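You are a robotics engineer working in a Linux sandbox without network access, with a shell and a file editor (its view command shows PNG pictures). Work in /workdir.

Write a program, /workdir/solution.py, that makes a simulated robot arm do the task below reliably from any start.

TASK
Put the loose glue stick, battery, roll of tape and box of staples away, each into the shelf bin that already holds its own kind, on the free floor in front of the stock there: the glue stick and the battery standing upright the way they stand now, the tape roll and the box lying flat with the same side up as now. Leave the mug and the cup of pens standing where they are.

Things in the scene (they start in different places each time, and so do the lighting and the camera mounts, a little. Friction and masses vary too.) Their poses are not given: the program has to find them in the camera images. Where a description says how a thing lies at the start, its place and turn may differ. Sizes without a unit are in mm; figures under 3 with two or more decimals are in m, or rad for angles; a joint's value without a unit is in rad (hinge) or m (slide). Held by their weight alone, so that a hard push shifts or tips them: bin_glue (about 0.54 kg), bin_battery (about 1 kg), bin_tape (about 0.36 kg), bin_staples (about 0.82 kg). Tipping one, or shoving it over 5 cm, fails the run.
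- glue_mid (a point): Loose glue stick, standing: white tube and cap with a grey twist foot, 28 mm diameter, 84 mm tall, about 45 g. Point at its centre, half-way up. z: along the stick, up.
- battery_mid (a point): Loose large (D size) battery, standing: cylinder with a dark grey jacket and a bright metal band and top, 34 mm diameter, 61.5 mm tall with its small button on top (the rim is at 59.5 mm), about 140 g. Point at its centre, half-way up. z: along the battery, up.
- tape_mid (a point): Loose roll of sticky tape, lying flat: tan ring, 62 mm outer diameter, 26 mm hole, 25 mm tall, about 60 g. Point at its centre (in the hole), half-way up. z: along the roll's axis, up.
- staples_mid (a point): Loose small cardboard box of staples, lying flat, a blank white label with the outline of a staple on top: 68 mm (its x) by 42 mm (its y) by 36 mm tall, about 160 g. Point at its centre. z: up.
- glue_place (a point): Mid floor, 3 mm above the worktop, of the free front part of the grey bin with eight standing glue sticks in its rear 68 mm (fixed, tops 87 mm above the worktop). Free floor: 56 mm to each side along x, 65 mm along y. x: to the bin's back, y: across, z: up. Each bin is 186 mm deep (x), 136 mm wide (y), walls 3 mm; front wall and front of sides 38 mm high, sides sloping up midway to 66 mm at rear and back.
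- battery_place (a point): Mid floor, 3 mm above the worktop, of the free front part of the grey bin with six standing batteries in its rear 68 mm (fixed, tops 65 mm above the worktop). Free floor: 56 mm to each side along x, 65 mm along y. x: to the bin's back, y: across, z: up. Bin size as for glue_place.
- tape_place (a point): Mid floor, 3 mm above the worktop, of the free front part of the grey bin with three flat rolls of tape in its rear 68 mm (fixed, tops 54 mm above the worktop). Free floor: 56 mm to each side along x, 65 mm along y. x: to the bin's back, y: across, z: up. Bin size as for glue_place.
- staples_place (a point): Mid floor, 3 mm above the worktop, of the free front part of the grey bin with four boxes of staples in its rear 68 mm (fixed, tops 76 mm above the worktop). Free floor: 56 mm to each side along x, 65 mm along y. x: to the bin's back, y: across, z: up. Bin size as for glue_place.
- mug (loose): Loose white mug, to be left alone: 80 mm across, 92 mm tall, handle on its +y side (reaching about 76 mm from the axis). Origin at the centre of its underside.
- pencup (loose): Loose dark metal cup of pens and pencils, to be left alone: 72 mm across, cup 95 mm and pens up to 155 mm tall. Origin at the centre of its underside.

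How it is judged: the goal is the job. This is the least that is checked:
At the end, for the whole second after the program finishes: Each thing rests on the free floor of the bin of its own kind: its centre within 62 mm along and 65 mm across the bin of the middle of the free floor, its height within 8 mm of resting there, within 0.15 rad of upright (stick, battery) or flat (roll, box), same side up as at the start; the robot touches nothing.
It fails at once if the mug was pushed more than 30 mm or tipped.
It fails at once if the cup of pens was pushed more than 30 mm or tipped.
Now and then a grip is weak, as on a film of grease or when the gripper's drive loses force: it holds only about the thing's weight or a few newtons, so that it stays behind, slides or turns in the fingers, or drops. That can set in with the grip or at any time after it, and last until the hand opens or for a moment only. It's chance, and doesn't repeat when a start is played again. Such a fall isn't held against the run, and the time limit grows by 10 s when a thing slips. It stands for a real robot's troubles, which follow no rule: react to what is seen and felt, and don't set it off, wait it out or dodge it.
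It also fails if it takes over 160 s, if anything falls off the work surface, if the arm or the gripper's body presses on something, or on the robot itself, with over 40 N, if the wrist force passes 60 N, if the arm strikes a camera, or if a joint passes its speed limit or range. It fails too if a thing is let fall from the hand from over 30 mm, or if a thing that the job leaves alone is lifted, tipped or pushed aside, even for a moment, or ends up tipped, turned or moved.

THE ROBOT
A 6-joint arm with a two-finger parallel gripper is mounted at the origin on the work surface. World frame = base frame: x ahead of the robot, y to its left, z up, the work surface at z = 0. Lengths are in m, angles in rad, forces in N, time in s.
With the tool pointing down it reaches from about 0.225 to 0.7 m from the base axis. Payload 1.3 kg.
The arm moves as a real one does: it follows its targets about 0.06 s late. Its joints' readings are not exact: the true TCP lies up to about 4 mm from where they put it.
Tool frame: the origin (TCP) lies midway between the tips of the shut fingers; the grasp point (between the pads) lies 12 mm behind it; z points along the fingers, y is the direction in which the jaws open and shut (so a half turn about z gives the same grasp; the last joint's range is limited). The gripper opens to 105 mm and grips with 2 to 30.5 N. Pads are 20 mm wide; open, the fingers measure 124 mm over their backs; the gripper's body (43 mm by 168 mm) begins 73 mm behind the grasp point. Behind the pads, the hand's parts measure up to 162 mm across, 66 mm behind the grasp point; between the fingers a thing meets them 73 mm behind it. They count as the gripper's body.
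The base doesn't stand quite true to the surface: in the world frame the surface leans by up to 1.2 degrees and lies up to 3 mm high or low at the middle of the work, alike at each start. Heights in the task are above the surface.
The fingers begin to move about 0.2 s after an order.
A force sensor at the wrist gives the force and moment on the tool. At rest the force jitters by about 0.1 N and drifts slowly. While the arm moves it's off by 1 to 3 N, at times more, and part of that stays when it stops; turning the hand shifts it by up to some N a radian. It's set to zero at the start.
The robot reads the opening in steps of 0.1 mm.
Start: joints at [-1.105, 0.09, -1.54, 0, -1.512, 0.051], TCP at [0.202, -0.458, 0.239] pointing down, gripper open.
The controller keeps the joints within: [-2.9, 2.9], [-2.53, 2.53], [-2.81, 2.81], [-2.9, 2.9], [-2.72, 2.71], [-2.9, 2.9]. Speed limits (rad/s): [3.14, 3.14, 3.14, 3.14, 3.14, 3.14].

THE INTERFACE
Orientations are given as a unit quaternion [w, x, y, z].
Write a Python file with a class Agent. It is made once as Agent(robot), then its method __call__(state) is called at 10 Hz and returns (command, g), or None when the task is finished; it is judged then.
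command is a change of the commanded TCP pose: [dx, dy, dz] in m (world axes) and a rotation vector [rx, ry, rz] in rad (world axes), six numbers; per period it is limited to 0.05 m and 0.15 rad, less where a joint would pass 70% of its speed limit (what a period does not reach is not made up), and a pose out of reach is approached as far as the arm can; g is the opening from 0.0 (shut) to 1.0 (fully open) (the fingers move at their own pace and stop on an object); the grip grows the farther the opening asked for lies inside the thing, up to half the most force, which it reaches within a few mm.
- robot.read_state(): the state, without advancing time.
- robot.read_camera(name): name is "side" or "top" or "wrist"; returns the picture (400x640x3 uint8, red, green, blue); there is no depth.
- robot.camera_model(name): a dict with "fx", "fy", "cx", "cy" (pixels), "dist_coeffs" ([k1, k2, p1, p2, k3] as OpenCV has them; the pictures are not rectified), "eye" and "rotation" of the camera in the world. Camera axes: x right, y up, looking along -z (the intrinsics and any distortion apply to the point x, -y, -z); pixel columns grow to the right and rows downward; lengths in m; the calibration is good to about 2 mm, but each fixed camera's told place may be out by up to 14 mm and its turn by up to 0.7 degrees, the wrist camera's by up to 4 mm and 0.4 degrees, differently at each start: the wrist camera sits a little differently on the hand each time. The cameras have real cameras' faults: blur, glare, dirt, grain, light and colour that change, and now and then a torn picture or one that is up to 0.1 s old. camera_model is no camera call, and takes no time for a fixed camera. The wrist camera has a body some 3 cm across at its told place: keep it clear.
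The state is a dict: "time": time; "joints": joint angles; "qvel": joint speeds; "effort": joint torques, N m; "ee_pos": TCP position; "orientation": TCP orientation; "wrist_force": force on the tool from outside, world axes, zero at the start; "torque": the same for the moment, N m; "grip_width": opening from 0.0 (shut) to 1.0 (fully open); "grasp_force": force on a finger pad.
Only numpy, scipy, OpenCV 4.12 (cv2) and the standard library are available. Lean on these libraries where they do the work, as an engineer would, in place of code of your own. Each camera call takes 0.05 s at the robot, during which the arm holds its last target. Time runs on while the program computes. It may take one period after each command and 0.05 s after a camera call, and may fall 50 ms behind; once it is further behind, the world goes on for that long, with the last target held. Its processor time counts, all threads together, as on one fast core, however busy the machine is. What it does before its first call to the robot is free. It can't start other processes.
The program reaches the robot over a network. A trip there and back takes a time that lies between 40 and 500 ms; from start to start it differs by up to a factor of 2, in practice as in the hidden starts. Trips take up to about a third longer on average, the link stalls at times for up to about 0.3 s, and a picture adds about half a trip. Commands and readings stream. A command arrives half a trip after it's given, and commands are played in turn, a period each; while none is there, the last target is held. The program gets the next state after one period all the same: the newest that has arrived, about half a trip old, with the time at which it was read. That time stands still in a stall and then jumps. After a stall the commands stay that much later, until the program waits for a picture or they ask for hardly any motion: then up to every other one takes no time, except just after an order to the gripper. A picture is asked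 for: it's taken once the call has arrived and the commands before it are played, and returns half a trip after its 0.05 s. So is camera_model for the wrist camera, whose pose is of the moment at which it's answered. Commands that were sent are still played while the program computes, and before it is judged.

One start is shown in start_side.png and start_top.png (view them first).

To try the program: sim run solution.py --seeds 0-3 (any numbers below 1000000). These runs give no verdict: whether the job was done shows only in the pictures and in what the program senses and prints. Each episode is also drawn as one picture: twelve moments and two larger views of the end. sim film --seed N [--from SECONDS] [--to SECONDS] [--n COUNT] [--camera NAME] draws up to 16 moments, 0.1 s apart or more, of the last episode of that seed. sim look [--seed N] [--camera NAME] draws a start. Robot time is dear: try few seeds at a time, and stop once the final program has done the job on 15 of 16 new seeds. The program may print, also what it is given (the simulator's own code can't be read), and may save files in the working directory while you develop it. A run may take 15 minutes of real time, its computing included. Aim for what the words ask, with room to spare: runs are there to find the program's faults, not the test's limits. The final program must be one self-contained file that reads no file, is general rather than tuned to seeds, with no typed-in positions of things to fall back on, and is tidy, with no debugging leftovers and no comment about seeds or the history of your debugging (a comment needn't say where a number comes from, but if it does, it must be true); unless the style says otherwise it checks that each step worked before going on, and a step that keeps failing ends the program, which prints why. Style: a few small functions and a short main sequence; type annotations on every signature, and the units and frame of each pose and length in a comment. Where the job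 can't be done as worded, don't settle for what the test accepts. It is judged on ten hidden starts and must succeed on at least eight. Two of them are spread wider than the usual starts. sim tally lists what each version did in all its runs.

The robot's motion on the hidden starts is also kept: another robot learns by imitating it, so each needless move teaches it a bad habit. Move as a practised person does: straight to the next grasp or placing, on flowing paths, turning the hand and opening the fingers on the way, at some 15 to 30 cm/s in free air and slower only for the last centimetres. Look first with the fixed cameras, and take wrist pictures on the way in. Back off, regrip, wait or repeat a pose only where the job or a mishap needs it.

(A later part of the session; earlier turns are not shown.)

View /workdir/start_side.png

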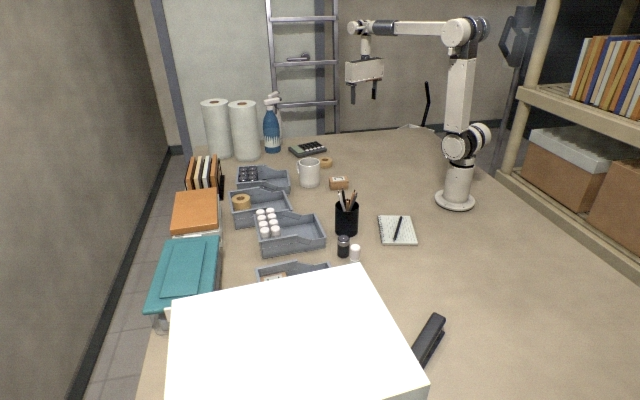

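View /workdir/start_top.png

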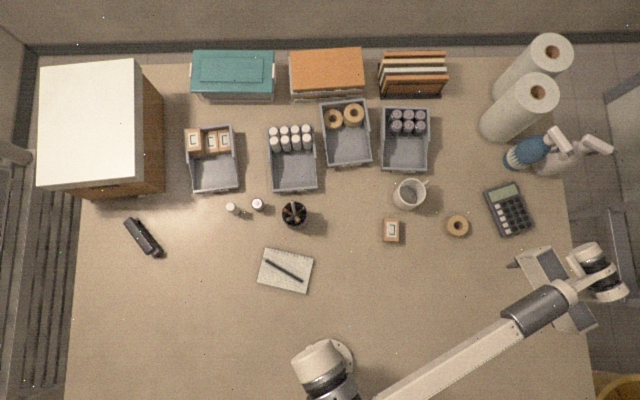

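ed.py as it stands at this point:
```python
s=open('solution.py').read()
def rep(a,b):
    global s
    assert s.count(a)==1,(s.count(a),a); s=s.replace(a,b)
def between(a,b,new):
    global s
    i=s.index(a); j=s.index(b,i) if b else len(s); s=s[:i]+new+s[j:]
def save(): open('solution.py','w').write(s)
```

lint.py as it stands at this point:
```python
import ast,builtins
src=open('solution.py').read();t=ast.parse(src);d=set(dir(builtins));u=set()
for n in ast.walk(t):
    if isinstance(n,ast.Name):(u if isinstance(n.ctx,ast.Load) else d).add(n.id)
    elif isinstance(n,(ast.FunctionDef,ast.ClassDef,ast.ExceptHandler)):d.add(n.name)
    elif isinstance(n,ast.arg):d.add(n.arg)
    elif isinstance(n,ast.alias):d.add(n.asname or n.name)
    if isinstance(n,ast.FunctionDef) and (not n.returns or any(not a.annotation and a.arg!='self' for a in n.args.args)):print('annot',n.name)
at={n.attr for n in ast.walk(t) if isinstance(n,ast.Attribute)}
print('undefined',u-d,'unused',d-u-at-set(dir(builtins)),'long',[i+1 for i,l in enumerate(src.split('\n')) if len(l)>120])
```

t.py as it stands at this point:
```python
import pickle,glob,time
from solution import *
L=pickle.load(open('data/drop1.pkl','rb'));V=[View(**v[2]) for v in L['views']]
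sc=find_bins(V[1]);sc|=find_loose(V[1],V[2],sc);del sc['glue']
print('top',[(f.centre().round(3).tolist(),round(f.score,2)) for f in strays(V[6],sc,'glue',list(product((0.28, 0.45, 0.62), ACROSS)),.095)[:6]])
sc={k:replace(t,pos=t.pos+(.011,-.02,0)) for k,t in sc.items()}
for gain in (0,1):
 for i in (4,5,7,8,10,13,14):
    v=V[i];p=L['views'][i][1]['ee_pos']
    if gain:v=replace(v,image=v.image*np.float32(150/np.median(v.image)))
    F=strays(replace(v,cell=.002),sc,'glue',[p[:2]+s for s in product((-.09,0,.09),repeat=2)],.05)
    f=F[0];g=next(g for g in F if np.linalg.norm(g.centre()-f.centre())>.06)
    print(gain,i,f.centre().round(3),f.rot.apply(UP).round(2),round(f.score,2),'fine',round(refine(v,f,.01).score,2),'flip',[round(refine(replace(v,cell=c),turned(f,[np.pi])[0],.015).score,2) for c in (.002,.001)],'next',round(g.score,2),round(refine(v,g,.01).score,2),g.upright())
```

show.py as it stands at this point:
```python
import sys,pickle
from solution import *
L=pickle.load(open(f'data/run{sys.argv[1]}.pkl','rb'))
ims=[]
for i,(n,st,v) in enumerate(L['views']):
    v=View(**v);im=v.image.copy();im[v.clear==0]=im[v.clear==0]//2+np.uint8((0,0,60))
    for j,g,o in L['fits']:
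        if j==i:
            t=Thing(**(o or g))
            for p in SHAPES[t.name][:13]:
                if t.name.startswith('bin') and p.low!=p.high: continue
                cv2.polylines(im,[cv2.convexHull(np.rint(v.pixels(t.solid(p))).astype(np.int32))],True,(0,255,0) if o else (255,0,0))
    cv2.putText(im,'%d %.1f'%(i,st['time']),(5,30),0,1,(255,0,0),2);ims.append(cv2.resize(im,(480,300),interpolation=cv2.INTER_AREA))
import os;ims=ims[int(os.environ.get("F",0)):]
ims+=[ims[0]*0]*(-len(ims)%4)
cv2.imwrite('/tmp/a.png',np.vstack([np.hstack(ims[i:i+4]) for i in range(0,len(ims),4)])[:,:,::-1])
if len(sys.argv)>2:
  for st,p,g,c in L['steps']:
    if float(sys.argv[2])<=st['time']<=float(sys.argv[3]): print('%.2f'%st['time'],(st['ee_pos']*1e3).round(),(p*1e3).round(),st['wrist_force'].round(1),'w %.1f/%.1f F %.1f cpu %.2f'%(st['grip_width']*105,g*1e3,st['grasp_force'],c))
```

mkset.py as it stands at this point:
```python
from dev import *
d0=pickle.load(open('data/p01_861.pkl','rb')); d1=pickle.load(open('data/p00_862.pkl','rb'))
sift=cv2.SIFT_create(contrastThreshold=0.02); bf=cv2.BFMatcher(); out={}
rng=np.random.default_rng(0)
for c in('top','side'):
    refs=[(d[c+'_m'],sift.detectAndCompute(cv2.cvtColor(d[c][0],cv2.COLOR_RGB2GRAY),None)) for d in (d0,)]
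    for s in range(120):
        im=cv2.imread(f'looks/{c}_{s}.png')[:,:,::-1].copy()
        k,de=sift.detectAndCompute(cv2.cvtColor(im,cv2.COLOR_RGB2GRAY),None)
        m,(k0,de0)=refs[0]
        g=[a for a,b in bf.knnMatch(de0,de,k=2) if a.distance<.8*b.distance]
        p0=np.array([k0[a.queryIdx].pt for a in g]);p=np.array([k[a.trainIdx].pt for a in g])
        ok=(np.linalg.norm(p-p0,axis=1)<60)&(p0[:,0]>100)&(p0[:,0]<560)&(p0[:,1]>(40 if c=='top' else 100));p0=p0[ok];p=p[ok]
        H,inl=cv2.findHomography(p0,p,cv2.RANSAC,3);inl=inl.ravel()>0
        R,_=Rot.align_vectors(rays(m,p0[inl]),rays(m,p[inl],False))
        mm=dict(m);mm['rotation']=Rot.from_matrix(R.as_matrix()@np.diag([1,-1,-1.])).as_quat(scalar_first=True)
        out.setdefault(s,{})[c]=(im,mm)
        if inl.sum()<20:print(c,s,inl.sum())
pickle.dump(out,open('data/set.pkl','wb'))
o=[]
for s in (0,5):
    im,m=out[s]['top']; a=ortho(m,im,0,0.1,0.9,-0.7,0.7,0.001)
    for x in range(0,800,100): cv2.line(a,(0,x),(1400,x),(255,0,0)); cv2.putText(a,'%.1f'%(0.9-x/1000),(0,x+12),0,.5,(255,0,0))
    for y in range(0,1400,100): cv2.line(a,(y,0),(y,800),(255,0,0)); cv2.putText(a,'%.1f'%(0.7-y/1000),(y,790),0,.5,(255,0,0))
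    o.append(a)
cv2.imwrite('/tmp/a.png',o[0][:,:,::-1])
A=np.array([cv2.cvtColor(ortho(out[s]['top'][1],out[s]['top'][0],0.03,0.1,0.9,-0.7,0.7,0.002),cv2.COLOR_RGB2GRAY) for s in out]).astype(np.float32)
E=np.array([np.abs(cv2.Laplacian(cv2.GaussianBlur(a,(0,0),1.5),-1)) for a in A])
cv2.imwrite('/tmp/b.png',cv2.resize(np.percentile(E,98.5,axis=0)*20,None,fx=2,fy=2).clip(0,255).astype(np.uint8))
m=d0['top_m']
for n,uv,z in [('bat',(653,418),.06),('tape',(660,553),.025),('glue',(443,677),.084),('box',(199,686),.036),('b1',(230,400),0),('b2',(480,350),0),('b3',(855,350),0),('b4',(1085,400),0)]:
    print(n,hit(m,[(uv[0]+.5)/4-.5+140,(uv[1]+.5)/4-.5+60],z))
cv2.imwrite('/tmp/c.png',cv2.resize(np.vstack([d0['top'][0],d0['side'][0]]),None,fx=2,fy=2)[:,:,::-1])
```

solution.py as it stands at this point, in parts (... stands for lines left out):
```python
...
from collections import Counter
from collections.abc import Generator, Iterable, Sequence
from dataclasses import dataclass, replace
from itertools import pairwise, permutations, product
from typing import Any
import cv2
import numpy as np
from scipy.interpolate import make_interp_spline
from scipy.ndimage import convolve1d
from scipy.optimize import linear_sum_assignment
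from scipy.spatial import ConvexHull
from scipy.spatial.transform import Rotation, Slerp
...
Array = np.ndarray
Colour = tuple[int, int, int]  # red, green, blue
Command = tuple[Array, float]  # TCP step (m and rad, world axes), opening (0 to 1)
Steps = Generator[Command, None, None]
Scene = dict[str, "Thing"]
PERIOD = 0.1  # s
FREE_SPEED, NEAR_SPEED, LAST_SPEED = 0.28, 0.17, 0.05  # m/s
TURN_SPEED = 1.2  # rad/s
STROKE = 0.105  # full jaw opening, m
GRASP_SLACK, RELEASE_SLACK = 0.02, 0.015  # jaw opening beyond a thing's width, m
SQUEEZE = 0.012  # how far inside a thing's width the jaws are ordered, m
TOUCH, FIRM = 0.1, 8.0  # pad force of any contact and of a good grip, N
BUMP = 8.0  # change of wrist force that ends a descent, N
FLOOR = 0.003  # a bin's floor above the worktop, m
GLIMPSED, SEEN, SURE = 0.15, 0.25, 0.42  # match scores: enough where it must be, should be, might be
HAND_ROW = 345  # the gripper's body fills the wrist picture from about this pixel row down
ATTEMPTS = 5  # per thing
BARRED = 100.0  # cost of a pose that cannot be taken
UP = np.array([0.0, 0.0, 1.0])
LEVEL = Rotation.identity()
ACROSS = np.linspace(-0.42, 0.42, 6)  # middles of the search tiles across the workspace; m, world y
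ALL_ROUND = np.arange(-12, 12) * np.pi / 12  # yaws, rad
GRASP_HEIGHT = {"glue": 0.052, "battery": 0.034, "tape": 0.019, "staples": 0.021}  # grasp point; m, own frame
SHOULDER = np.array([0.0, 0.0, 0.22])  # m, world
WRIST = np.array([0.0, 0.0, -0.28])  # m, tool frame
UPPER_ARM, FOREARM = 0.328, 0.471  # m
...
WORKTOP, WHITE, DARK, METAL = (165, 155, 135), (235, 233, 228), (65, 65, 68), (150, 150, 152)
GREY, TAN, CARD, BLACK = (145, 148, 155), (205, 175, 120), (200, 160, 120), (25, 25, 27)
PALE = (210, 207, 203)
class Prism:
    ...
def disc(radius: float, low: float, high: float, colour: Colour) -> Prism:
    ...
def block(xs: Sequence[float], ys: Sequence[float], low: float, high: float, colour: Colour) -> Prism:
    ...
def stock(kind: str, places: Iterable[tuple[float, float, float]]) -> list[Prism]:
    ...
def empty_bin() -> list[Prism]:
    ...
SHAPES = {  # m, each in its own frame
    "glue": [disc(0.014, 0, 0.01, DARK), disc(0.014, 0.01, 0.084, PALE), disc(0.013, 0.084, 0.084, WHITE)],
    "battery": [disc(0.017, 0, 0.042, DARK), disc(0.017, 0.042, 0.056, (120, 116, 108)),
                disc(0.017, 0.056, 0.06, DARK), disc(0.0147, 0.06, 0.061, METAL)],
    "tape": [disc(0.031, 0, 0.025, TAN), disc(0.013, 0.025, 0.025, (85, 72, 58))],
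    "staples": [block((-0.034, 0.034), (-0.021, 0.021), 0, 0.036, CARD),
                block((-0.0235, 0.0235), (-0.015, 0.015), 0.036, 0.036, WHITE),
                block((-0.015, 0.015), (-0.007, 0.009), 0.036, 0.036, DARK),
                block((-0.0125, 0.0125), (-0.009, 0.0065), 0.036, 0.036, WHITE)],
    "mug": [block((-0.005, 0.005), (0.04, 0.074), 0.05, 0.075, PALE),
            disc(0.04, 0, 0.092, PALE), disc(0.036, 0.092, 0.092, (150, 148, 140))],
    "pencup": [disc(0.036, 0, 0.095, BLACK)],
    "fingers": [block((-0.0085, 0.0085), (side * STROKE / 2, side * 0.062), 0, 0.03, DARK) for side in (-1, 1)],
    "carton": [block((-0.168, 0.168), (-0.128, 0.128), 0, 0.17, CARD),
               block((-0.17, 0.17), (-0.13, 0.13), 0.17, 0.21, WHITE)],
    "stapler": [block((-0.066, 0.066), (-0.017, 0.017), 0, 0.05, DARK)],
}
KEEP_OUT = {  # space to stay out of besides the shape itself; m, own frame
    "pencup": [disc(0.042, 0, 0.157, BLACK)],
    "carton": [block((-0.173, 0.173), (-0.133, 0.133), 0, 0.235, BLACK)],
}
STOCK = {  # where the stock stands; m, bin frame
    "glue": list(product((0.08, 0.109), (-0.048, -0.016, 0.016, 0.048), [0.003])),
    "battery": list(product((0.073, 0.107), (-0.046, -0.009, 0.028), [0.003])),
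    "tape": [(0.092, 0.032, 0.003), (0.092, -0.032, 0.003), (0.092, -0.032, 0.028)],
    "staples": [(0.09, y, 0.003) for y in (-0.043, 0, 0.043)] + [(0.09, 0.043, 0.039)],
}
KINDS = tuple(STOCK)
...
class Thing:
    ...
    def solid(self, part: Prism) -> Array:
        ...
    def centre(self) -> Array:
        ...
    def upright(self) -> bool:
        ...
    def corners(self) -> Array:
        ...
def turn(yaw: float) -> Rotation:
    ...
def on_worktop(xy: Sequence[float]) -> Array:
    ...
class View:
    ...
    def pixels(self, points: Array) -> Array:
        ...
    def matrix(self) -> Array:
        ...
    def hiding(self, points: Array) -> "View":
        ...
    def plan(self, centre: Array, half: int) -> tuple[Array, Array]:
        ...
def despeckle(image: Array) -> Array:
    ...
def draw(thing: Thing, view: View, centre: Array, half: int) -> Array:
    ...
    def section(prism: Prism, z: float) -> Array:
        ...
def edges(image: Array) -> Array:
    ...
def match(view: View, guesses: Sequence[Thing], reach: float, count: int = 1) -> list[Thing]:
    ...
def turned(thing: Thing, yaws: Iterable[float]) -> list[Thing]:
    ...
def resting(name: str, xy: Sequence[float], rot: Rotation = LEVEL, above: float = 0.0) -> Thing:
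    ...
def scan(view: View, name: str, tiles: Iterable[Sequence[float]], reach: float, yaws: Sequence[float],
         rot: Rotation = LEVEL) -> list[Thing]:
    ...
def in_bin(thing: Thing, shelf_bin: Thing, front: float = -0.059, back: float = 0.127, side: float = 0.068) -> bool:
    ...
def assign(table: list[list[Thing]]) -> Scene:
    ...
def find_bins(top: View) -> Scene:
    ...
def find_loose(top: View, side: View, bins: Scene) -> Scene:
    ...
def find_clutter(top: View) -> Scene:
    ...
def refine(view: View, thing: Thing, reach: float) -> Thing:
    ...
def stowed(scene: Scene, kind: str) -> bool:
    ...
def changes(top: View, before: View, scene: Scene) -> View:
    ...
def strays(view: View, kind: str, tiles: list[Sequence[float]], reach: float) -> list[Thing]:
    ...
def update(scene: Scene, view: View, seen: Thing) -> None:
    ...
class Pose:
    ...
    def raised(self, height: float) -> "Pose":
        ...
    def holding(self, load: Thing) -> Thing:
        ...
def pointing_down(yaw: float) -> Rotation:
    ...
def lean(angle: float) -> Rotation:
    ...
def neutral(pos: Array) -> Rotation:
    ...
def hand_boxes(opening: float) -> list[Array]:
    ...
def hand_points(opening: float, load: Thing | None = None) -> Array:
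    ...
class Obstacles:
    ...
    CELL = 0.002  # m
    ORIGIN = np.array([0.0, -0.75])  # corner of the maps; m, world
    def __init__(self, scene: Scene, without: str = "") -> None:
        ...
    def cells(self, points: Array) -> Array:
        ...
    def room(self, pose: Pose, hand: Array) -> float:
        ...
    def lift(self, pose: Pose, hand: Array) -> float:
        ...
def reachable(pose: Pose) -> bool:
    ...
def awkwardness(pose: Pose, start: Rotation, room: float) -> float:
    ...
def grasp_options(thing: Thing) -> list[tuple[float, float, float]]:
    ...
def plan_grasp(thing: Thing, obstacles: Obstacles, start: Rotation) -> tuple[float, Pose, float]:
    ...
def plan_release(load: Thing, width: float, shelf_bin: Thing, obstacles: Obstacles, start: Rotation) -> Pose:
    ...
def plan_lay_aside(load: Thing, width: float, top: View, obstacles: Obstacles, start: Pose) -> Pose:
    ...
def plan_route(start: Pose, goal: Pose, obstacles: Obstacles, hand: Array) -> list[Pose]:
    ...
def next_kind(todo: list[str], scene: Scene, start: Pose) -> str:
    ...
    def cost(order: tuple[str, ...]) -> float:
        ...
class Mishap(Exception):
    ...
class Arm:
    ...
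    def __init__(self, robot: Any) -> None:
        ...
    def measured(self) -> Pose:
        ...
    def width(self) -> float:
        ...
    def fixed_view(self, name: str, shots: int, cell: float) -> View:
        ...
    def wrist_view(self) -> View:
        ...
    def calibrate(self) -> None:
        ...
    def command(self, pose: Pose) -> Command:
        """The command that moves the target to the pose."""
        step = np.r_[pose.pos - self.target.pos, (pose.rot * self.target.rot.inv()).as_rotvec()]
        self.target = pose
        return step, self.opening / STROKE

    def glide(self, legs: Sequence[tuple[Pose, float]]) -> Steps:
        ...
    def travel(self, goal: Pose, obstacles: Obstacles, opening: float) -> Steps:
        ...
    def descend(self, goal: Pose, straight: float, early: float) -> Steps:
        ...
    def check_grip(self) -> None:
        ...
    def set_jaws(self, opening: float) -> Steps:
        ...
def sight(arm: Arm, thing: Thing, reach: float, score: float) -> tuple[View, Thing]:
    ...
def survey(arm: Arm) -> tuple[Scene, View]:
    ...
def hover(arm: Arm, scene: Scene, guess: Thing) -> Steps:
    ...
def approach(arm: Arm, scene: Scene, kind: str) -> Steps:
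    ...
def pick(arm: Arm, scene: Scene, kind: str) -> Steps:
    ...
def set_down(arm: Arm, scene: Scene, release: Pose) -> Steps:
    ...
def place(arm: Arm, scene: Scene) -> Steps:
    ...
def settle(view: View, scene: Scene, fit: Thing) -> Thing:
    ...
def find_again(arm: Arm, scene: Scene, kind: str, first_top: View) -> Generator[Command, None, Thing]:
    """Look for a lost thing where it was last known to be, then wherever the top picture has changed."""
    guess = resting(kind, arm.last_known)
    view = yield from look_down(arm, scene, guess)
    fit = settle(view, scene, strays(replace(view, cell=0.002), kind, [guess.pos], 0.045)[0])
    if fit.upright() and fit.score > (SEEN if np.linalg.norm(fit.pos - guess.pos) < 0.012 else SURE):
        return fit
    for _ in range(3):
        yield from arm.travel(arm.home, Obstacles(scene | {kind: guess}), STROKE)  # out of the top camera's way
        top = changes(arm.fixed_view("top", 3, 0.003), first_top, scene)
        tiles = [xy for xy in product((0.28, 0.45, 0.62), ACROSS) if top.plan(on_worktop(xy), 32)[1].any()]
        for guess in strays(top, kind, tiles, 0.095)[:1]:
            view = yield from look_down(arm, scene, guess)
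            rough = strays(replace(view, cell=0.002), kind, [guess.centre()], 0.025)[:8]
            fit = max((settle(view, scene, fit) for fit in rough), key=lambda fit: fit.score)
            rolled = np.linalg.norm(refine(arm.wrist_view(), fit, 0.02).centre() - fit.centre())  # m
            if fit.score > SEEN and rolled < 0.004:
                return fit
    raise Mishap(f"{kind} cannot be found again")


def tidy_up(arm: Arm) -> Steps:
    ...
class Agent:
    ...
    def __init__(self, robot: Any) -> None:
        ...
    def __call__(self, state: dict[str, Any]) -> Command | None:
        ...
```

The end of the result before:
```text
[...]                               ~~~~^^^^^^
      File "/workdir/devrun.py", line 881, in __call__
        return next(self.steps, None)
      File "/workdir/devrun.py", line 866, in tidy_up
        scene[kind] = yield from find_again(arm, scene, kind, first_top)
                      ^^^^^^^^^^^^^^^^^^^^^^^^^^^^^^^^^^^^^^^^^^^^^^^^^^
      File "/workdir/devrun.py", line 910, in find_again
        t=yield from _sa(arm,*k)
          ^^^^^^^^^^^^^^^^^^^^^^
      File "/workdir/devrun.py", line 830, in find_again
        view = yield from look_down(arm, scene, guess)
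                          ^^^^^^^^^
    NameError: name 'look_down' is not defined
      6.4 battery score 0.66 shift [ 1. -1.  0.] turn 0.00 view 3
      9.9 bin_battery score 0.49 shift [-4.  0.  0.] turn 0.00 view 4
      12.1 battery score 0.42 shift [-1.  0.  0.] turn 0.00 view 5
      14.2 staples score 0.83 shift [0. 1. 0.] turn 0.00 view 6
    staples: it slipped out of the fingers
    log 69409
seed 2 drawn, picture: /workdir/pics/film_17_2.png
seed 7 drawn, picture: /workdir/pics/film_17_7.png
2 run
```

```bash
cd /workdir; python3 - <<'E'
from ed import *
rep("\n    view = yield from look_down(arm, scene, guess)\n","\n    yield from hover(arm, scene, guess)\n    view = arm.wrist_view()\n")
rep("            view = yield from look_down(arm, scene, guess)\n","            yield from hover(arm, scene, guess)\n            view = arm.wrist_view()\n")
rep("self.opening / STROKE","min(self.opening / STROKE, 1.0)")
save()
E
echo "raise SystemExit(bool(u-d))" >> lint.py
(cat solution.py logtail.py inject.py; echo "_DROP=dict(glue=9,battery=17,staples=12)") > devrun.py; python3 lint.py && sim run devrun.py --seeds 2,7
```

```text
undefined set() unused {'__init__', '__call__', 'Agent', '_'} long [497]
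seed 2: ran (115.35 s, 25.08 s of it while the program computed)
  peaks (forces smoothed over 0.04 s; joint_speed as a share of its limit): {'wrist_N': 28.05, 'joint_speed': 0.34}
  printed:
      6.6 staples score 0.75 shift [-12.  -3.   0.] turn 0.00 view 3
    staples: it slipped out of the fingers
      found [ 0.559 -0.16   0.021] [-0.  0. -1.] 0.62 view 7 19.8917
      21.1 glue score 0.53 shift [-1. -4. -0.] turn 0.00 view 8
    glue: it slipped out of the fingers
      found [ 0.592 -0.094  0.019] [ 1. -0.  0.] 0.32 view 12 33.4333
      35.3 battery score 0.63 shift [1. 1. 0.] turn 0.00 view 13
    battery: it slipped out of the fingers
      found [ 0.694 -0.023  0.021] [1.   0.04 0.  ] 0.38 view 17 49.1417
      50.8 tape score 0.70 shift [-1.  2.  0.] turn 0.00 view 18
    tape: the hand met something on the way down
      found [0.446 0.016 0.014] [0. 0. 1.] 0.73 view 19 53.35
      54.4 tape score 0.71 shift [0. 1. 0.] turn 0.00 view 20
      58.6 bin_tape score 0.54 shift [-2.  8. -0.] turn 0.02 view 21
      60.5 tape score 0.62 shift [0. 0. 0.] turn 0.00 view 22
      62.5 glue score 0.32 shift [0. 0. 0.] turn 0.02 view 23
    glue: there is no room to grasp it
      found [ 0.617 -0.091  0.019] [-0.99 -0.13  0.  ] 0.33 view 27 71.0833
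      72.3 staples score 0.62 shift [-2. -1.  0.] turn 0.03 view 28
    staples: there is no room to grasp it
      found [ 0.559 -0.16   0.021] [-0.  0. -1.] 0.62 view 32 81.9167
      83.0 staples score 0.63 shift [0. 1. 0.] turn 0.00 view 33
    staples: there is no room to grasp it
      found [ 0.559 -0.16   0.021] [-0.  0. -1.] 0.62 view 37 92.5083
      93.5 staples score 0.63 shift [0. 0. 0.] turn 0.00 view 38
    staples: there is no room to grasp it
      found [ 0.559 -0.16   0.021] [-0.  0. -1.] 0.62 view 42 103.3417
      104.4 staples score 0.63 shift [0. 1. 0.] turn 0.00 view 43
    staples: there is no room to grasp it
      found [ 0.559 -0.16   0.021] [-0.  0. -1.] 0.63 view 47 113.825
    Stopped: staples is not in its bin after 5 tries
    log 55593
seed 7: ran (107.57 s, 21.11 s of it while the program computed)
  peaks (forces smoothed over 0.04 s; joint_speed as a share of its limit): {'wrist_N': 30.55, 'joint_speed': 0.46}
  printed:
      6.4 battery score 0.66 shift [ 1. -1.  0.] turn 0.00 view 3
      10.0 bin_battery score 0.49 shift [-4.  0.  0.] turn 0.00 view 4
      12.1 battery score 0.38 shift [7. 0. 0.] turn 0.00 view 5
      13.9 staples score 0.83 shift [0. 1. 0.] turn 0.00 view 6
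      17.8 bin_staples score 0.62 shift [ 2.  2. -0.] turn 0.03 view 7
    staples: it slipped out of the fingers
      found [ 0.355 -0.275  0.038] [ 0.01 -1.    0.  ] 0.3 view 11 27.2583
      28.9 tape score 0.67 shift [0. 0. 0.] turn 0.00 view 12
      34.0 bin_tape score 0.58 shift [ 6.  0. -0.] turn 0.02 view 13
      36.1 tape score 0.67 shift [0. 0. 0.] turn 0.00 view 14
      38.5 glue score 0.61 shift [2. 3. 0.] turn 0.00 view 15
    glue: it slipped out of the fingers
      found [0.541 0.147 0.018] [-0.99  0.13  0.  ] 0.36 view 19 53.25
    staples: the wrist camera does not see staples where it should be
      found [0.507 0.048 0.025] [-0.09  1.    0.  ] 0.47 view 25 66.8667
      67.9 staples score 0.46 shift [0. 0. 0.] turn 0.00 view 26
    staples: there is no room to grasp it
      found [0.507 0.047 0.025] [-0.07  1.    0.  ] 0.48 view 30 79.0417
      80.1 staples score 0.46 shift [0. 0. 0.] turn 0.02 view 31
    staples: there is no room to grasp it
      found [0.507 0.047 0.025] [-0.09  1.    0.  ] 0.48 view 35 91.375
      94.9 staples score 0.50 shift [0. 3. 0.] turn 0.00 view 36
    staples: there is no room to grasp it
      found [0.507 0.047 0.025] [-0.09  1.    0.  ] 0.48 view 40 106.0333
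    Stopped: staples is not in its bin after 5 tries
    log 69409
seed 2 drawn, picture: /workdir/pics/film_19_2.png
seed 7 drawn, picture: /workdir/pics/film_19_7.png
2 run
```

```bash
cd /workdir; cp data/run55593.pkl data/drop3.pkl; cp data/run69409.pkl data/drop4.pkl; sed -i 's/^import os;.*/import os;ims=[ims[i] for i in eval(os.environ.get("F","range(len(ims))"))]/' show.py; F=4,6,9,11,14,15,16,18 python3 show.py 55593 50.5 52.7; cp /tmp/a.png /tmp/b.png; F=3,4,5,8,9,10,16,18,23,24,36,14 python3 show.py 69409 11 12.2;  python3 -c "
import pickle,numpy as np,cv2
cv2.imwrite('/tmp/a.png',np.vstack([cv2.imread('/tmp/b.png'),cv2.imread('/tmp/a.png')]))
L=pickle.load(open('data/drop4.pkl','rb'))
for st,p,g,c in L['steps']:
    if np.linalg.norm(st['wrist_force'])>5 or 16.5<st['time']<19:print(st['time'],st['wrist_force'].round(),st['ee_pos'].round(3),p.round(3),st['grip_width']*105,st['grasp_force'])"
```

View /tmp/a.png

```text
50.51 [453.  14.  90.] [446.  15.  89.] [ 0.   0.2 -0.1] w 81.2/81.2 F 0.0 cpu 0.00
50.61 [448.  14.  89.] [446.  15.  88.] [-0.  -0.3 -0.2] w 81.2/81.2 F 0.0 cpu 0.21
51.07 [447.  15.  89.] [446.  15.  84.] [ 0.1  0.1 -0. ] w 81.2/81.2 F 0.0 cpu 0.00
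51.17 [447.  15.  89.] [446.  16.  76.] [0.  0.2 0. ] w 81.2/81.2 F 0.0 cpu 0.00
51.27 [447.  15.  87.] [446.  17.  63.] [-0.   0.2 -0.4] w 81.2/81.2 F 0.0 cpu 0.00
51.37 [448.  16.  84.] [446.  17.  48.] [ 0.8 -0.2  0.5] w 81.2/81.2 F 0.0 cpu 0.00
51.45 [447.  16.  75.] [446.  17.  34.] [-0.3 -0.   0.7] w 81.2/81.2 F 0.0 cpu 0.00
51.56 [446.  17.  60.] [446.  17.  22.] [-0.3 -0.1  0.1] w 81.2/81.2 F 0.0 cpu 0.00
51.65 [446.  17.  46.] [446.  17.  15.] [ 0.  -0.7  0.1] w 81.2/81.2 F 0.0 cpu 0.00
51.77 [445.  17.  28.] [446.  17.  11.] [-0.3  0.5  0.7] w 81.2/81.2 F 0.3 cpu 0.00
51.87 [449.  17.  24.] [446.  17.  24.] [-6.5 -0.  26.4] w 81.2/81.2 F 13.0 cpu 0.00
51.97 [454.  18.  23.] [446.  17.  25.] [-5.9 -0.6 27.8] w 81.2/81.2 F 13.2 cpu 0.03
52.08 [447.  17.  18.] [446.  17.  30.] [ 0.6 -0.5 -0.9] w 81.2/81.2 F 0.0 cpu 0.00
52.17 [444.  17.  21.] [446.  17.  39.] [0.1 0.4 0.2] w 81.2/81.2 F 0.0 cpu 0.00
52.27 [442.  17.  24.] [446.  17.  52.] [ 0.4 -0.  -0.6] w 81.2/81.2 F 0.0 cpu 0.00
52.38 [442.  16.  31.] [446.  17.  67.] [-0.2  0.2 -1.2] w 81.2/105.0 F 0.0 cpu 0.00
52.48 [443.  17.  44.] [446.  17.  84.] [-0.6 -0.  -0.2] w 81.2/105.0 F 0.0 cpu 0.00
52.57 [445.  17.  58.] [446.  16. 101.] [-0.3 -0.   0.6] w 81.2/105.0 F 0.0 cpu 0.00
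52.67 [445.  17.  74.] [446.  15. 115.] [-0.4 -0.2 -0.4] w 81.2/105.0 F 0.0 cpu 0.00
11.08 [ 609. -349.   53.] [ 600. -345.   56.] [ 4.4 -2.8 15. ] w 33.4/48.6 F 15.3 cpu 0.00
11.17 [ 602. -345.   54.] [ 600. -345.   56.] [-1.4  0.6 -0.3] w 33.4/48.6 F 15.2 cpu 0.00
11.28 [ 600. -345.   54.] [ 600. -345.   56.] [ 0.3 -0.4  1.3] w 33.4/48.6 F 15.2 cpu 0.00
11.37 [ 600. -345.   53.] [ 600. -345.   56.] [-0.1  0.1 -0.5] w 38.4/48.6 F 0.0 cpu 0.00
11.37 [ 600. -345.   53.] [ 600. -345.   56.] [-0.1  0.1 -0.5] w 38.4/48.6 F 0.0 cpu 0.00
11.37 [ 600. -345.   53.] [ 600. -345.   56.] [-0.1  0.1 -0.5] w 38.4/48.6 F 0.0 cpu 0.00
11.68 [ 599. -345.   53.] [ 600. -345.   57.] [ 0.2 -0.3 -0. ] w 48.6/48.6 F 0.0 cpu 0.13
10.8667 [-5.  3. 28.] [ 0.606 -0.347  0.056] [ 0.6   -0.345  0.056] 33.170045688178185 15.255956947803497
10.9583 [-5.  3. 30.] [ 0.609 -0.349  0.055] [ 0.6   -0.345  0.056] 33.28098229583095 15.294605791568756
11.0833 [ 4. -3. 15.] [ 0.609 -0.349  0.053] [ 0.6   -0.345  0.056] 33.39191890348373 15.258723646402359
16.5167 [ 0. -1. -1.] [ 0.495 -0.149  0.071] [ 0.494 -0.101  0.092] 41.934037692747005 15.215167701244354
16.6167 [ 1. -1. -2.] [ 0.497 -0.136  0.083] [ 0.494 -0.084  0.095] 41.934037692747005 15.213790833950043
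16.7167 [ 1.  0. -1.] [ 0.497 -0.119  0.09 ] [ 0.494 -0.066  0.098] 41.934037692747005 15.213831067085266
16.8167 [ 1.  0. -1.] [ 0.497 -0.101  0.095] [ 0.494 -0.049  0.1  ] 41.934037692747005 15.213409066200256
16.9167 [-1.  0. -1.] [ 0.497 -0.083  0.099] [ 0.493 -0.032  0.102] 41.934037692747005 15.213512778282166
17.0167 [ 0. -0. -2.] [ 0.496 -0.066  0.101] [ 0.493 -0.016  0.103] 41.934037692747005 15.21367460489273
17.1167 [-0.  0. -1.] [ 0.496 -0.048  0.103] [ 0.493 -0.004  0.104] 41.934037692747005 15.21371304988861
17.2167 [ 0. -1.  1.] [ 0.496 -0.031  0.105] [0.493 0.002 0.104] 45.15119931467733 0.0
17.3083 [1. 0. 1.] [ 0.497 -0.017  0.107] [0.493 0.003 0.104] 46.59337521416334 0.0
17.4083 [-0.  0.  0.] [ 0.496 -0.005  0.108] [0.493 0.003 0.104] 46.81524842946887 0.0
17.5083 [-0.  0. -1.] [0.496 0.002 0.108] [0.493 0.001 0.105] 41.82310108509424 0.0
17.9417 [-0.  0.  0.] [0.493 0.003 0.105] [ 0.494 -0.008  0.108] 29.95288406624786 0.0
18.05 [0. 0. 0.] [0.493 0.003 0.105] [ 0.495 -0.023  0.114] 29.95288406624786 0.0
18.1417 [-1.  1. -1.] [0.492 0.    0.105] [ 0.496 -0.038  0.121] 29.95288406624786 0.0
18.2417 [0. 1. 0.] [ 0.491 -0.008  0.106] [ 0.496 -0.046  0.124] 29.95288406624786 0.0
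18.35 [-1.  1. -0.] [ 0.493 -0.023  0.112] [ 0.496 -0.048  0.125] 40.824671616219305 0.0
18.45 [-1. -0.  0.] [ 0.494 -0.038  0.119] [ 0.496 -0.048  0.125] 62.124500285551115 0.0
18.5583 [-1. -0.  0.] [ 0.496 -0.047  0.124] [ 0.496 -0.048  0.125] 86.53055396916048 0.0
18.6417 [-0.  0. -0.] [ 0.496 -0.049  0.125] [ 0.496 -0.048  0.125] 101.1741861793261 0.0
18.7417 [-0.  0. -0.] [ 0.496 -0.049  0.125] [ 0.495 -0.05   0.126] 104.50228440890919 0.0
```

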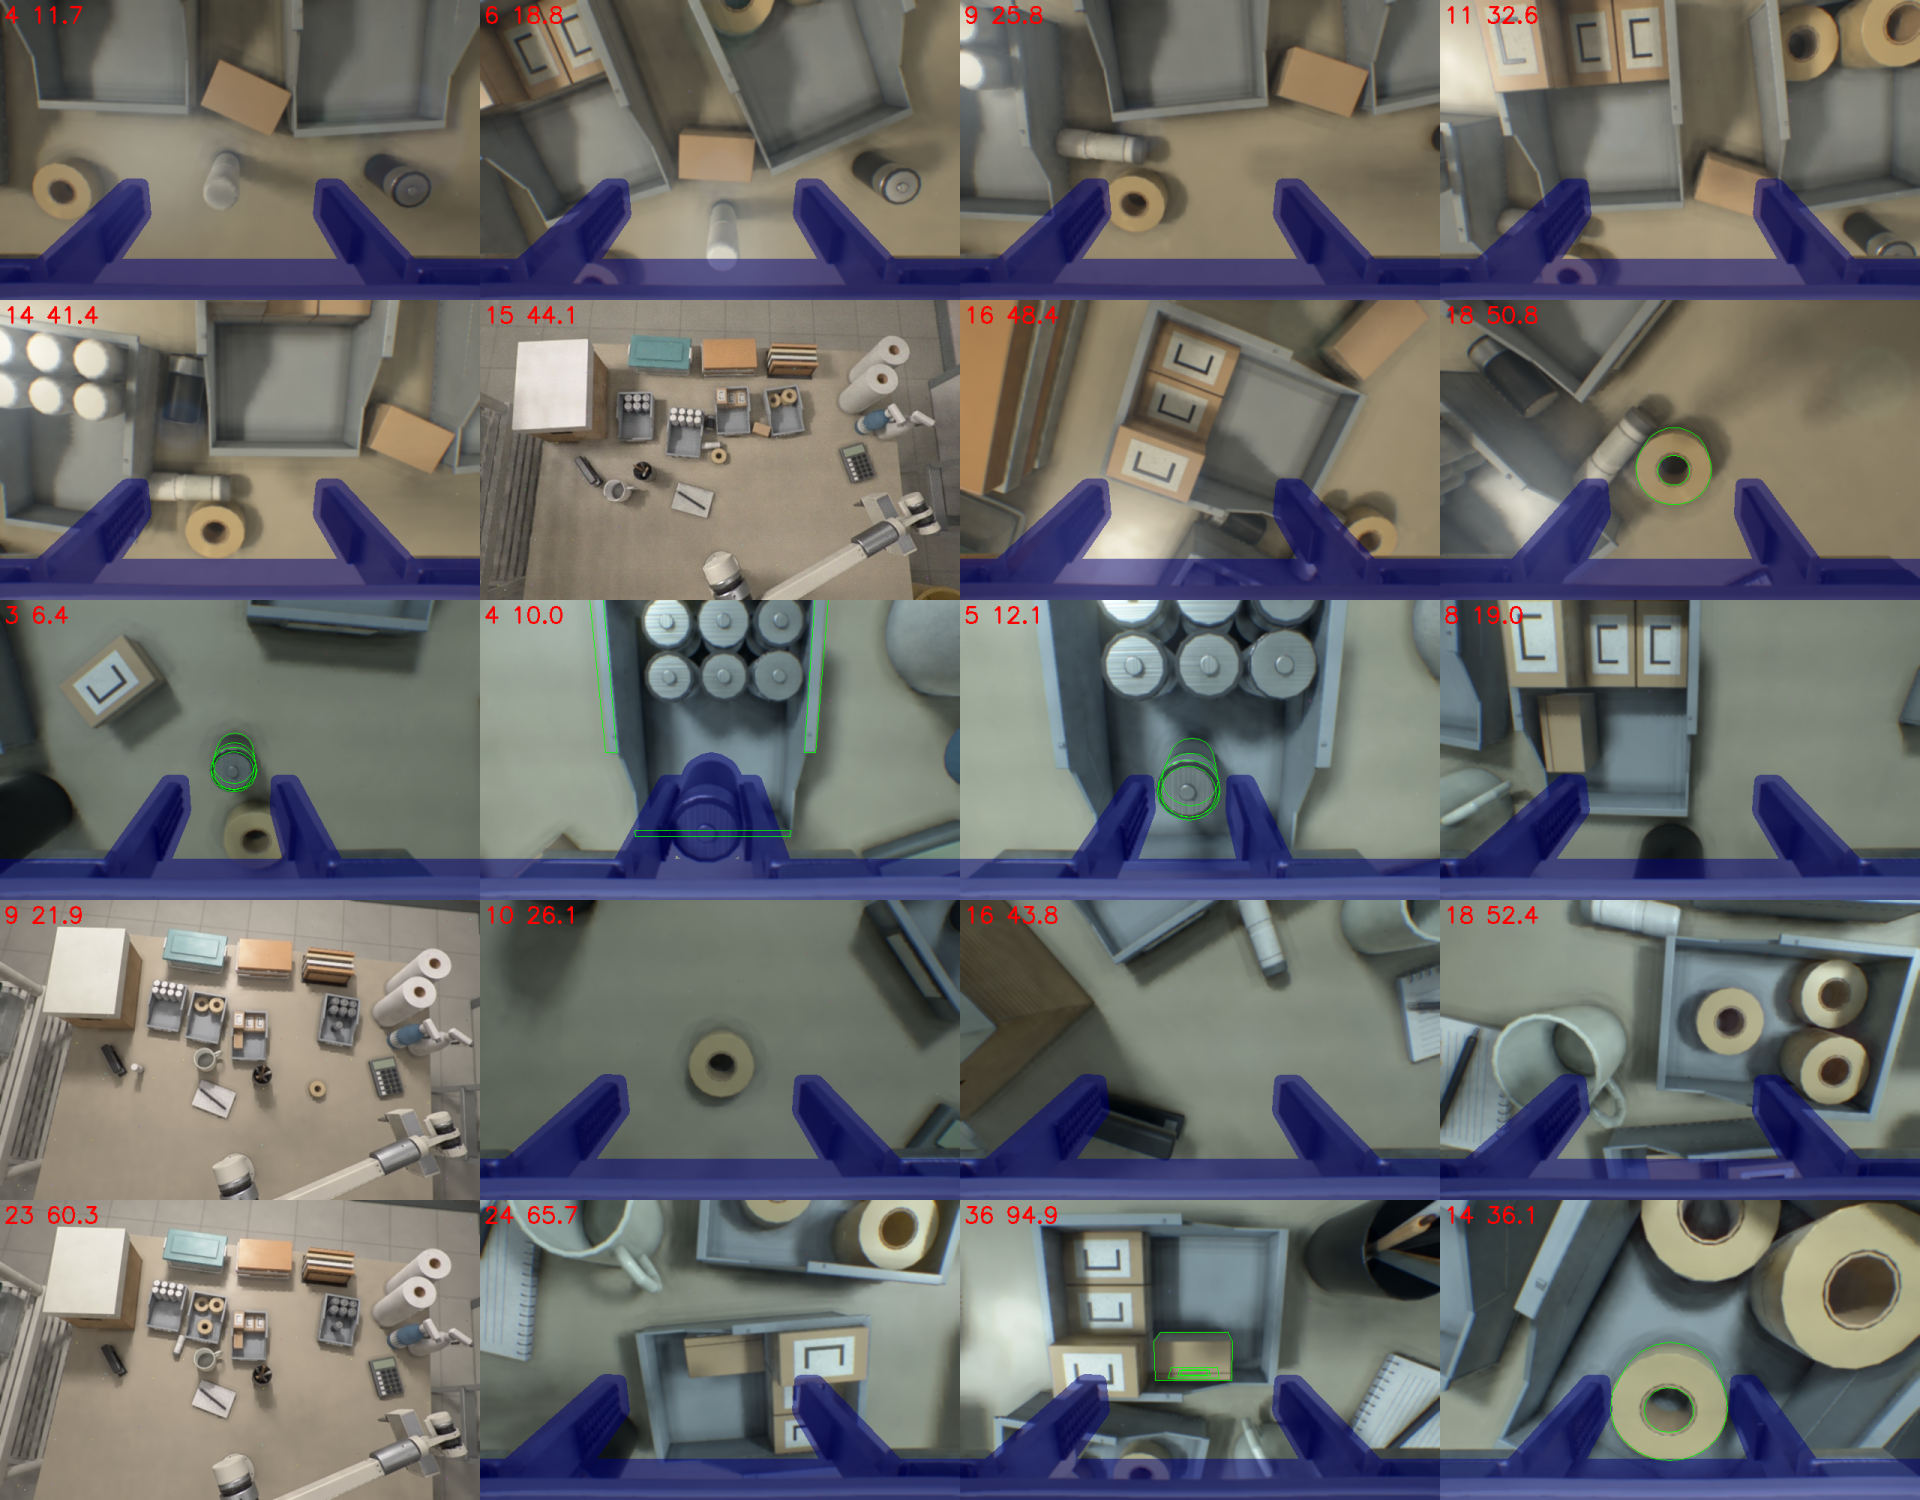

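```bash
cd /workdir; cat > t.py <<'E'
import pickle,glob,time
from solution import *
o=[]
for f,I in (('drop2',((5,'glue'),(10,'battery'))),('drop3',((5,'staples'),(10,'glue'),(15,'battery'))),('drop4',((9,'staples'),(17,'glue'),(23,'staples'))),('drop1',((6,'glue'),))):
    L=pickle.load(open(f'data/{f}.pkl','rb'));V=[View(**v[2]) for v in L['views']];sc=find_bins(V[1])
    for i,k in I:
        t=changes(V[i],V[1],sc);im=t.image.copy();im[t.clear==0]//=3
        tiles = [xy for xy in product((0.28, 0.45, 0.62), ACROSS) if t.plan(on_worktop(xy), 32)[1].any()]
        g=strays(t,k,tiles,.095)[0];cv2.polylines(im,[cv2.convexHull(np.rint(t.pixels(g.corners())).astype(np.int32))],True,(255,0,0));cv2.putText(im,k,(5,30),0,1,(255,0,0),2)
        print(f,i,k,len(tiles),round(g.score,2),cv2.phaseCorrelate(V[1].image.mean(2),V[i].image.mean(2)));o.append(im)
cv2.imwrite('/tmp/a.png',np.vstack([np.hstack(o[i:i+3]) for i in (0,3,6)])[:,:,::-1])
E
OPENBLAS_NUM_THREADS=1 python3 t.py
```

View /tmp/a.png

```text
drop2 5 glue 4 0.51 ((-0.053035769082271145, 0.02186727080180617), 0.9637597372068526)
drop2 10 battery 9 0.48 ((-0.044456388239837, 0.01374811455099234), 0.9390929008425396)
drop3 5 staples 13 0.6 ((-0.04735054297020724, 0.04862733614510262), 0.9444030970083734)
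drop3 10 glue 14 0.6 ((-0.04912251860037031, 0.03716590204635395), 0.926885576751661)
drop3 15 battery 14 0.43 ((-0.03614734699539213, -0.013244375164219946), 0.923114254442896)
drop4 9 staples 9 0.67 ((-0.039024829485640566, -0.003124934521082423), 0.9399829878444665)
drop4 17 glue 15 0.49 ((-0.05907612478534929, -0.02225951856928532), 0.8784109461527598)
drop4 23 staples 15 0.52 ((-0.00975247356655018, 0.06331522879503382), 0.8777817022680352)
drop1 6 glue 5 0.53 ((-0.04722676018354832, 0.03676427472456112), 0.954888022016384)
```

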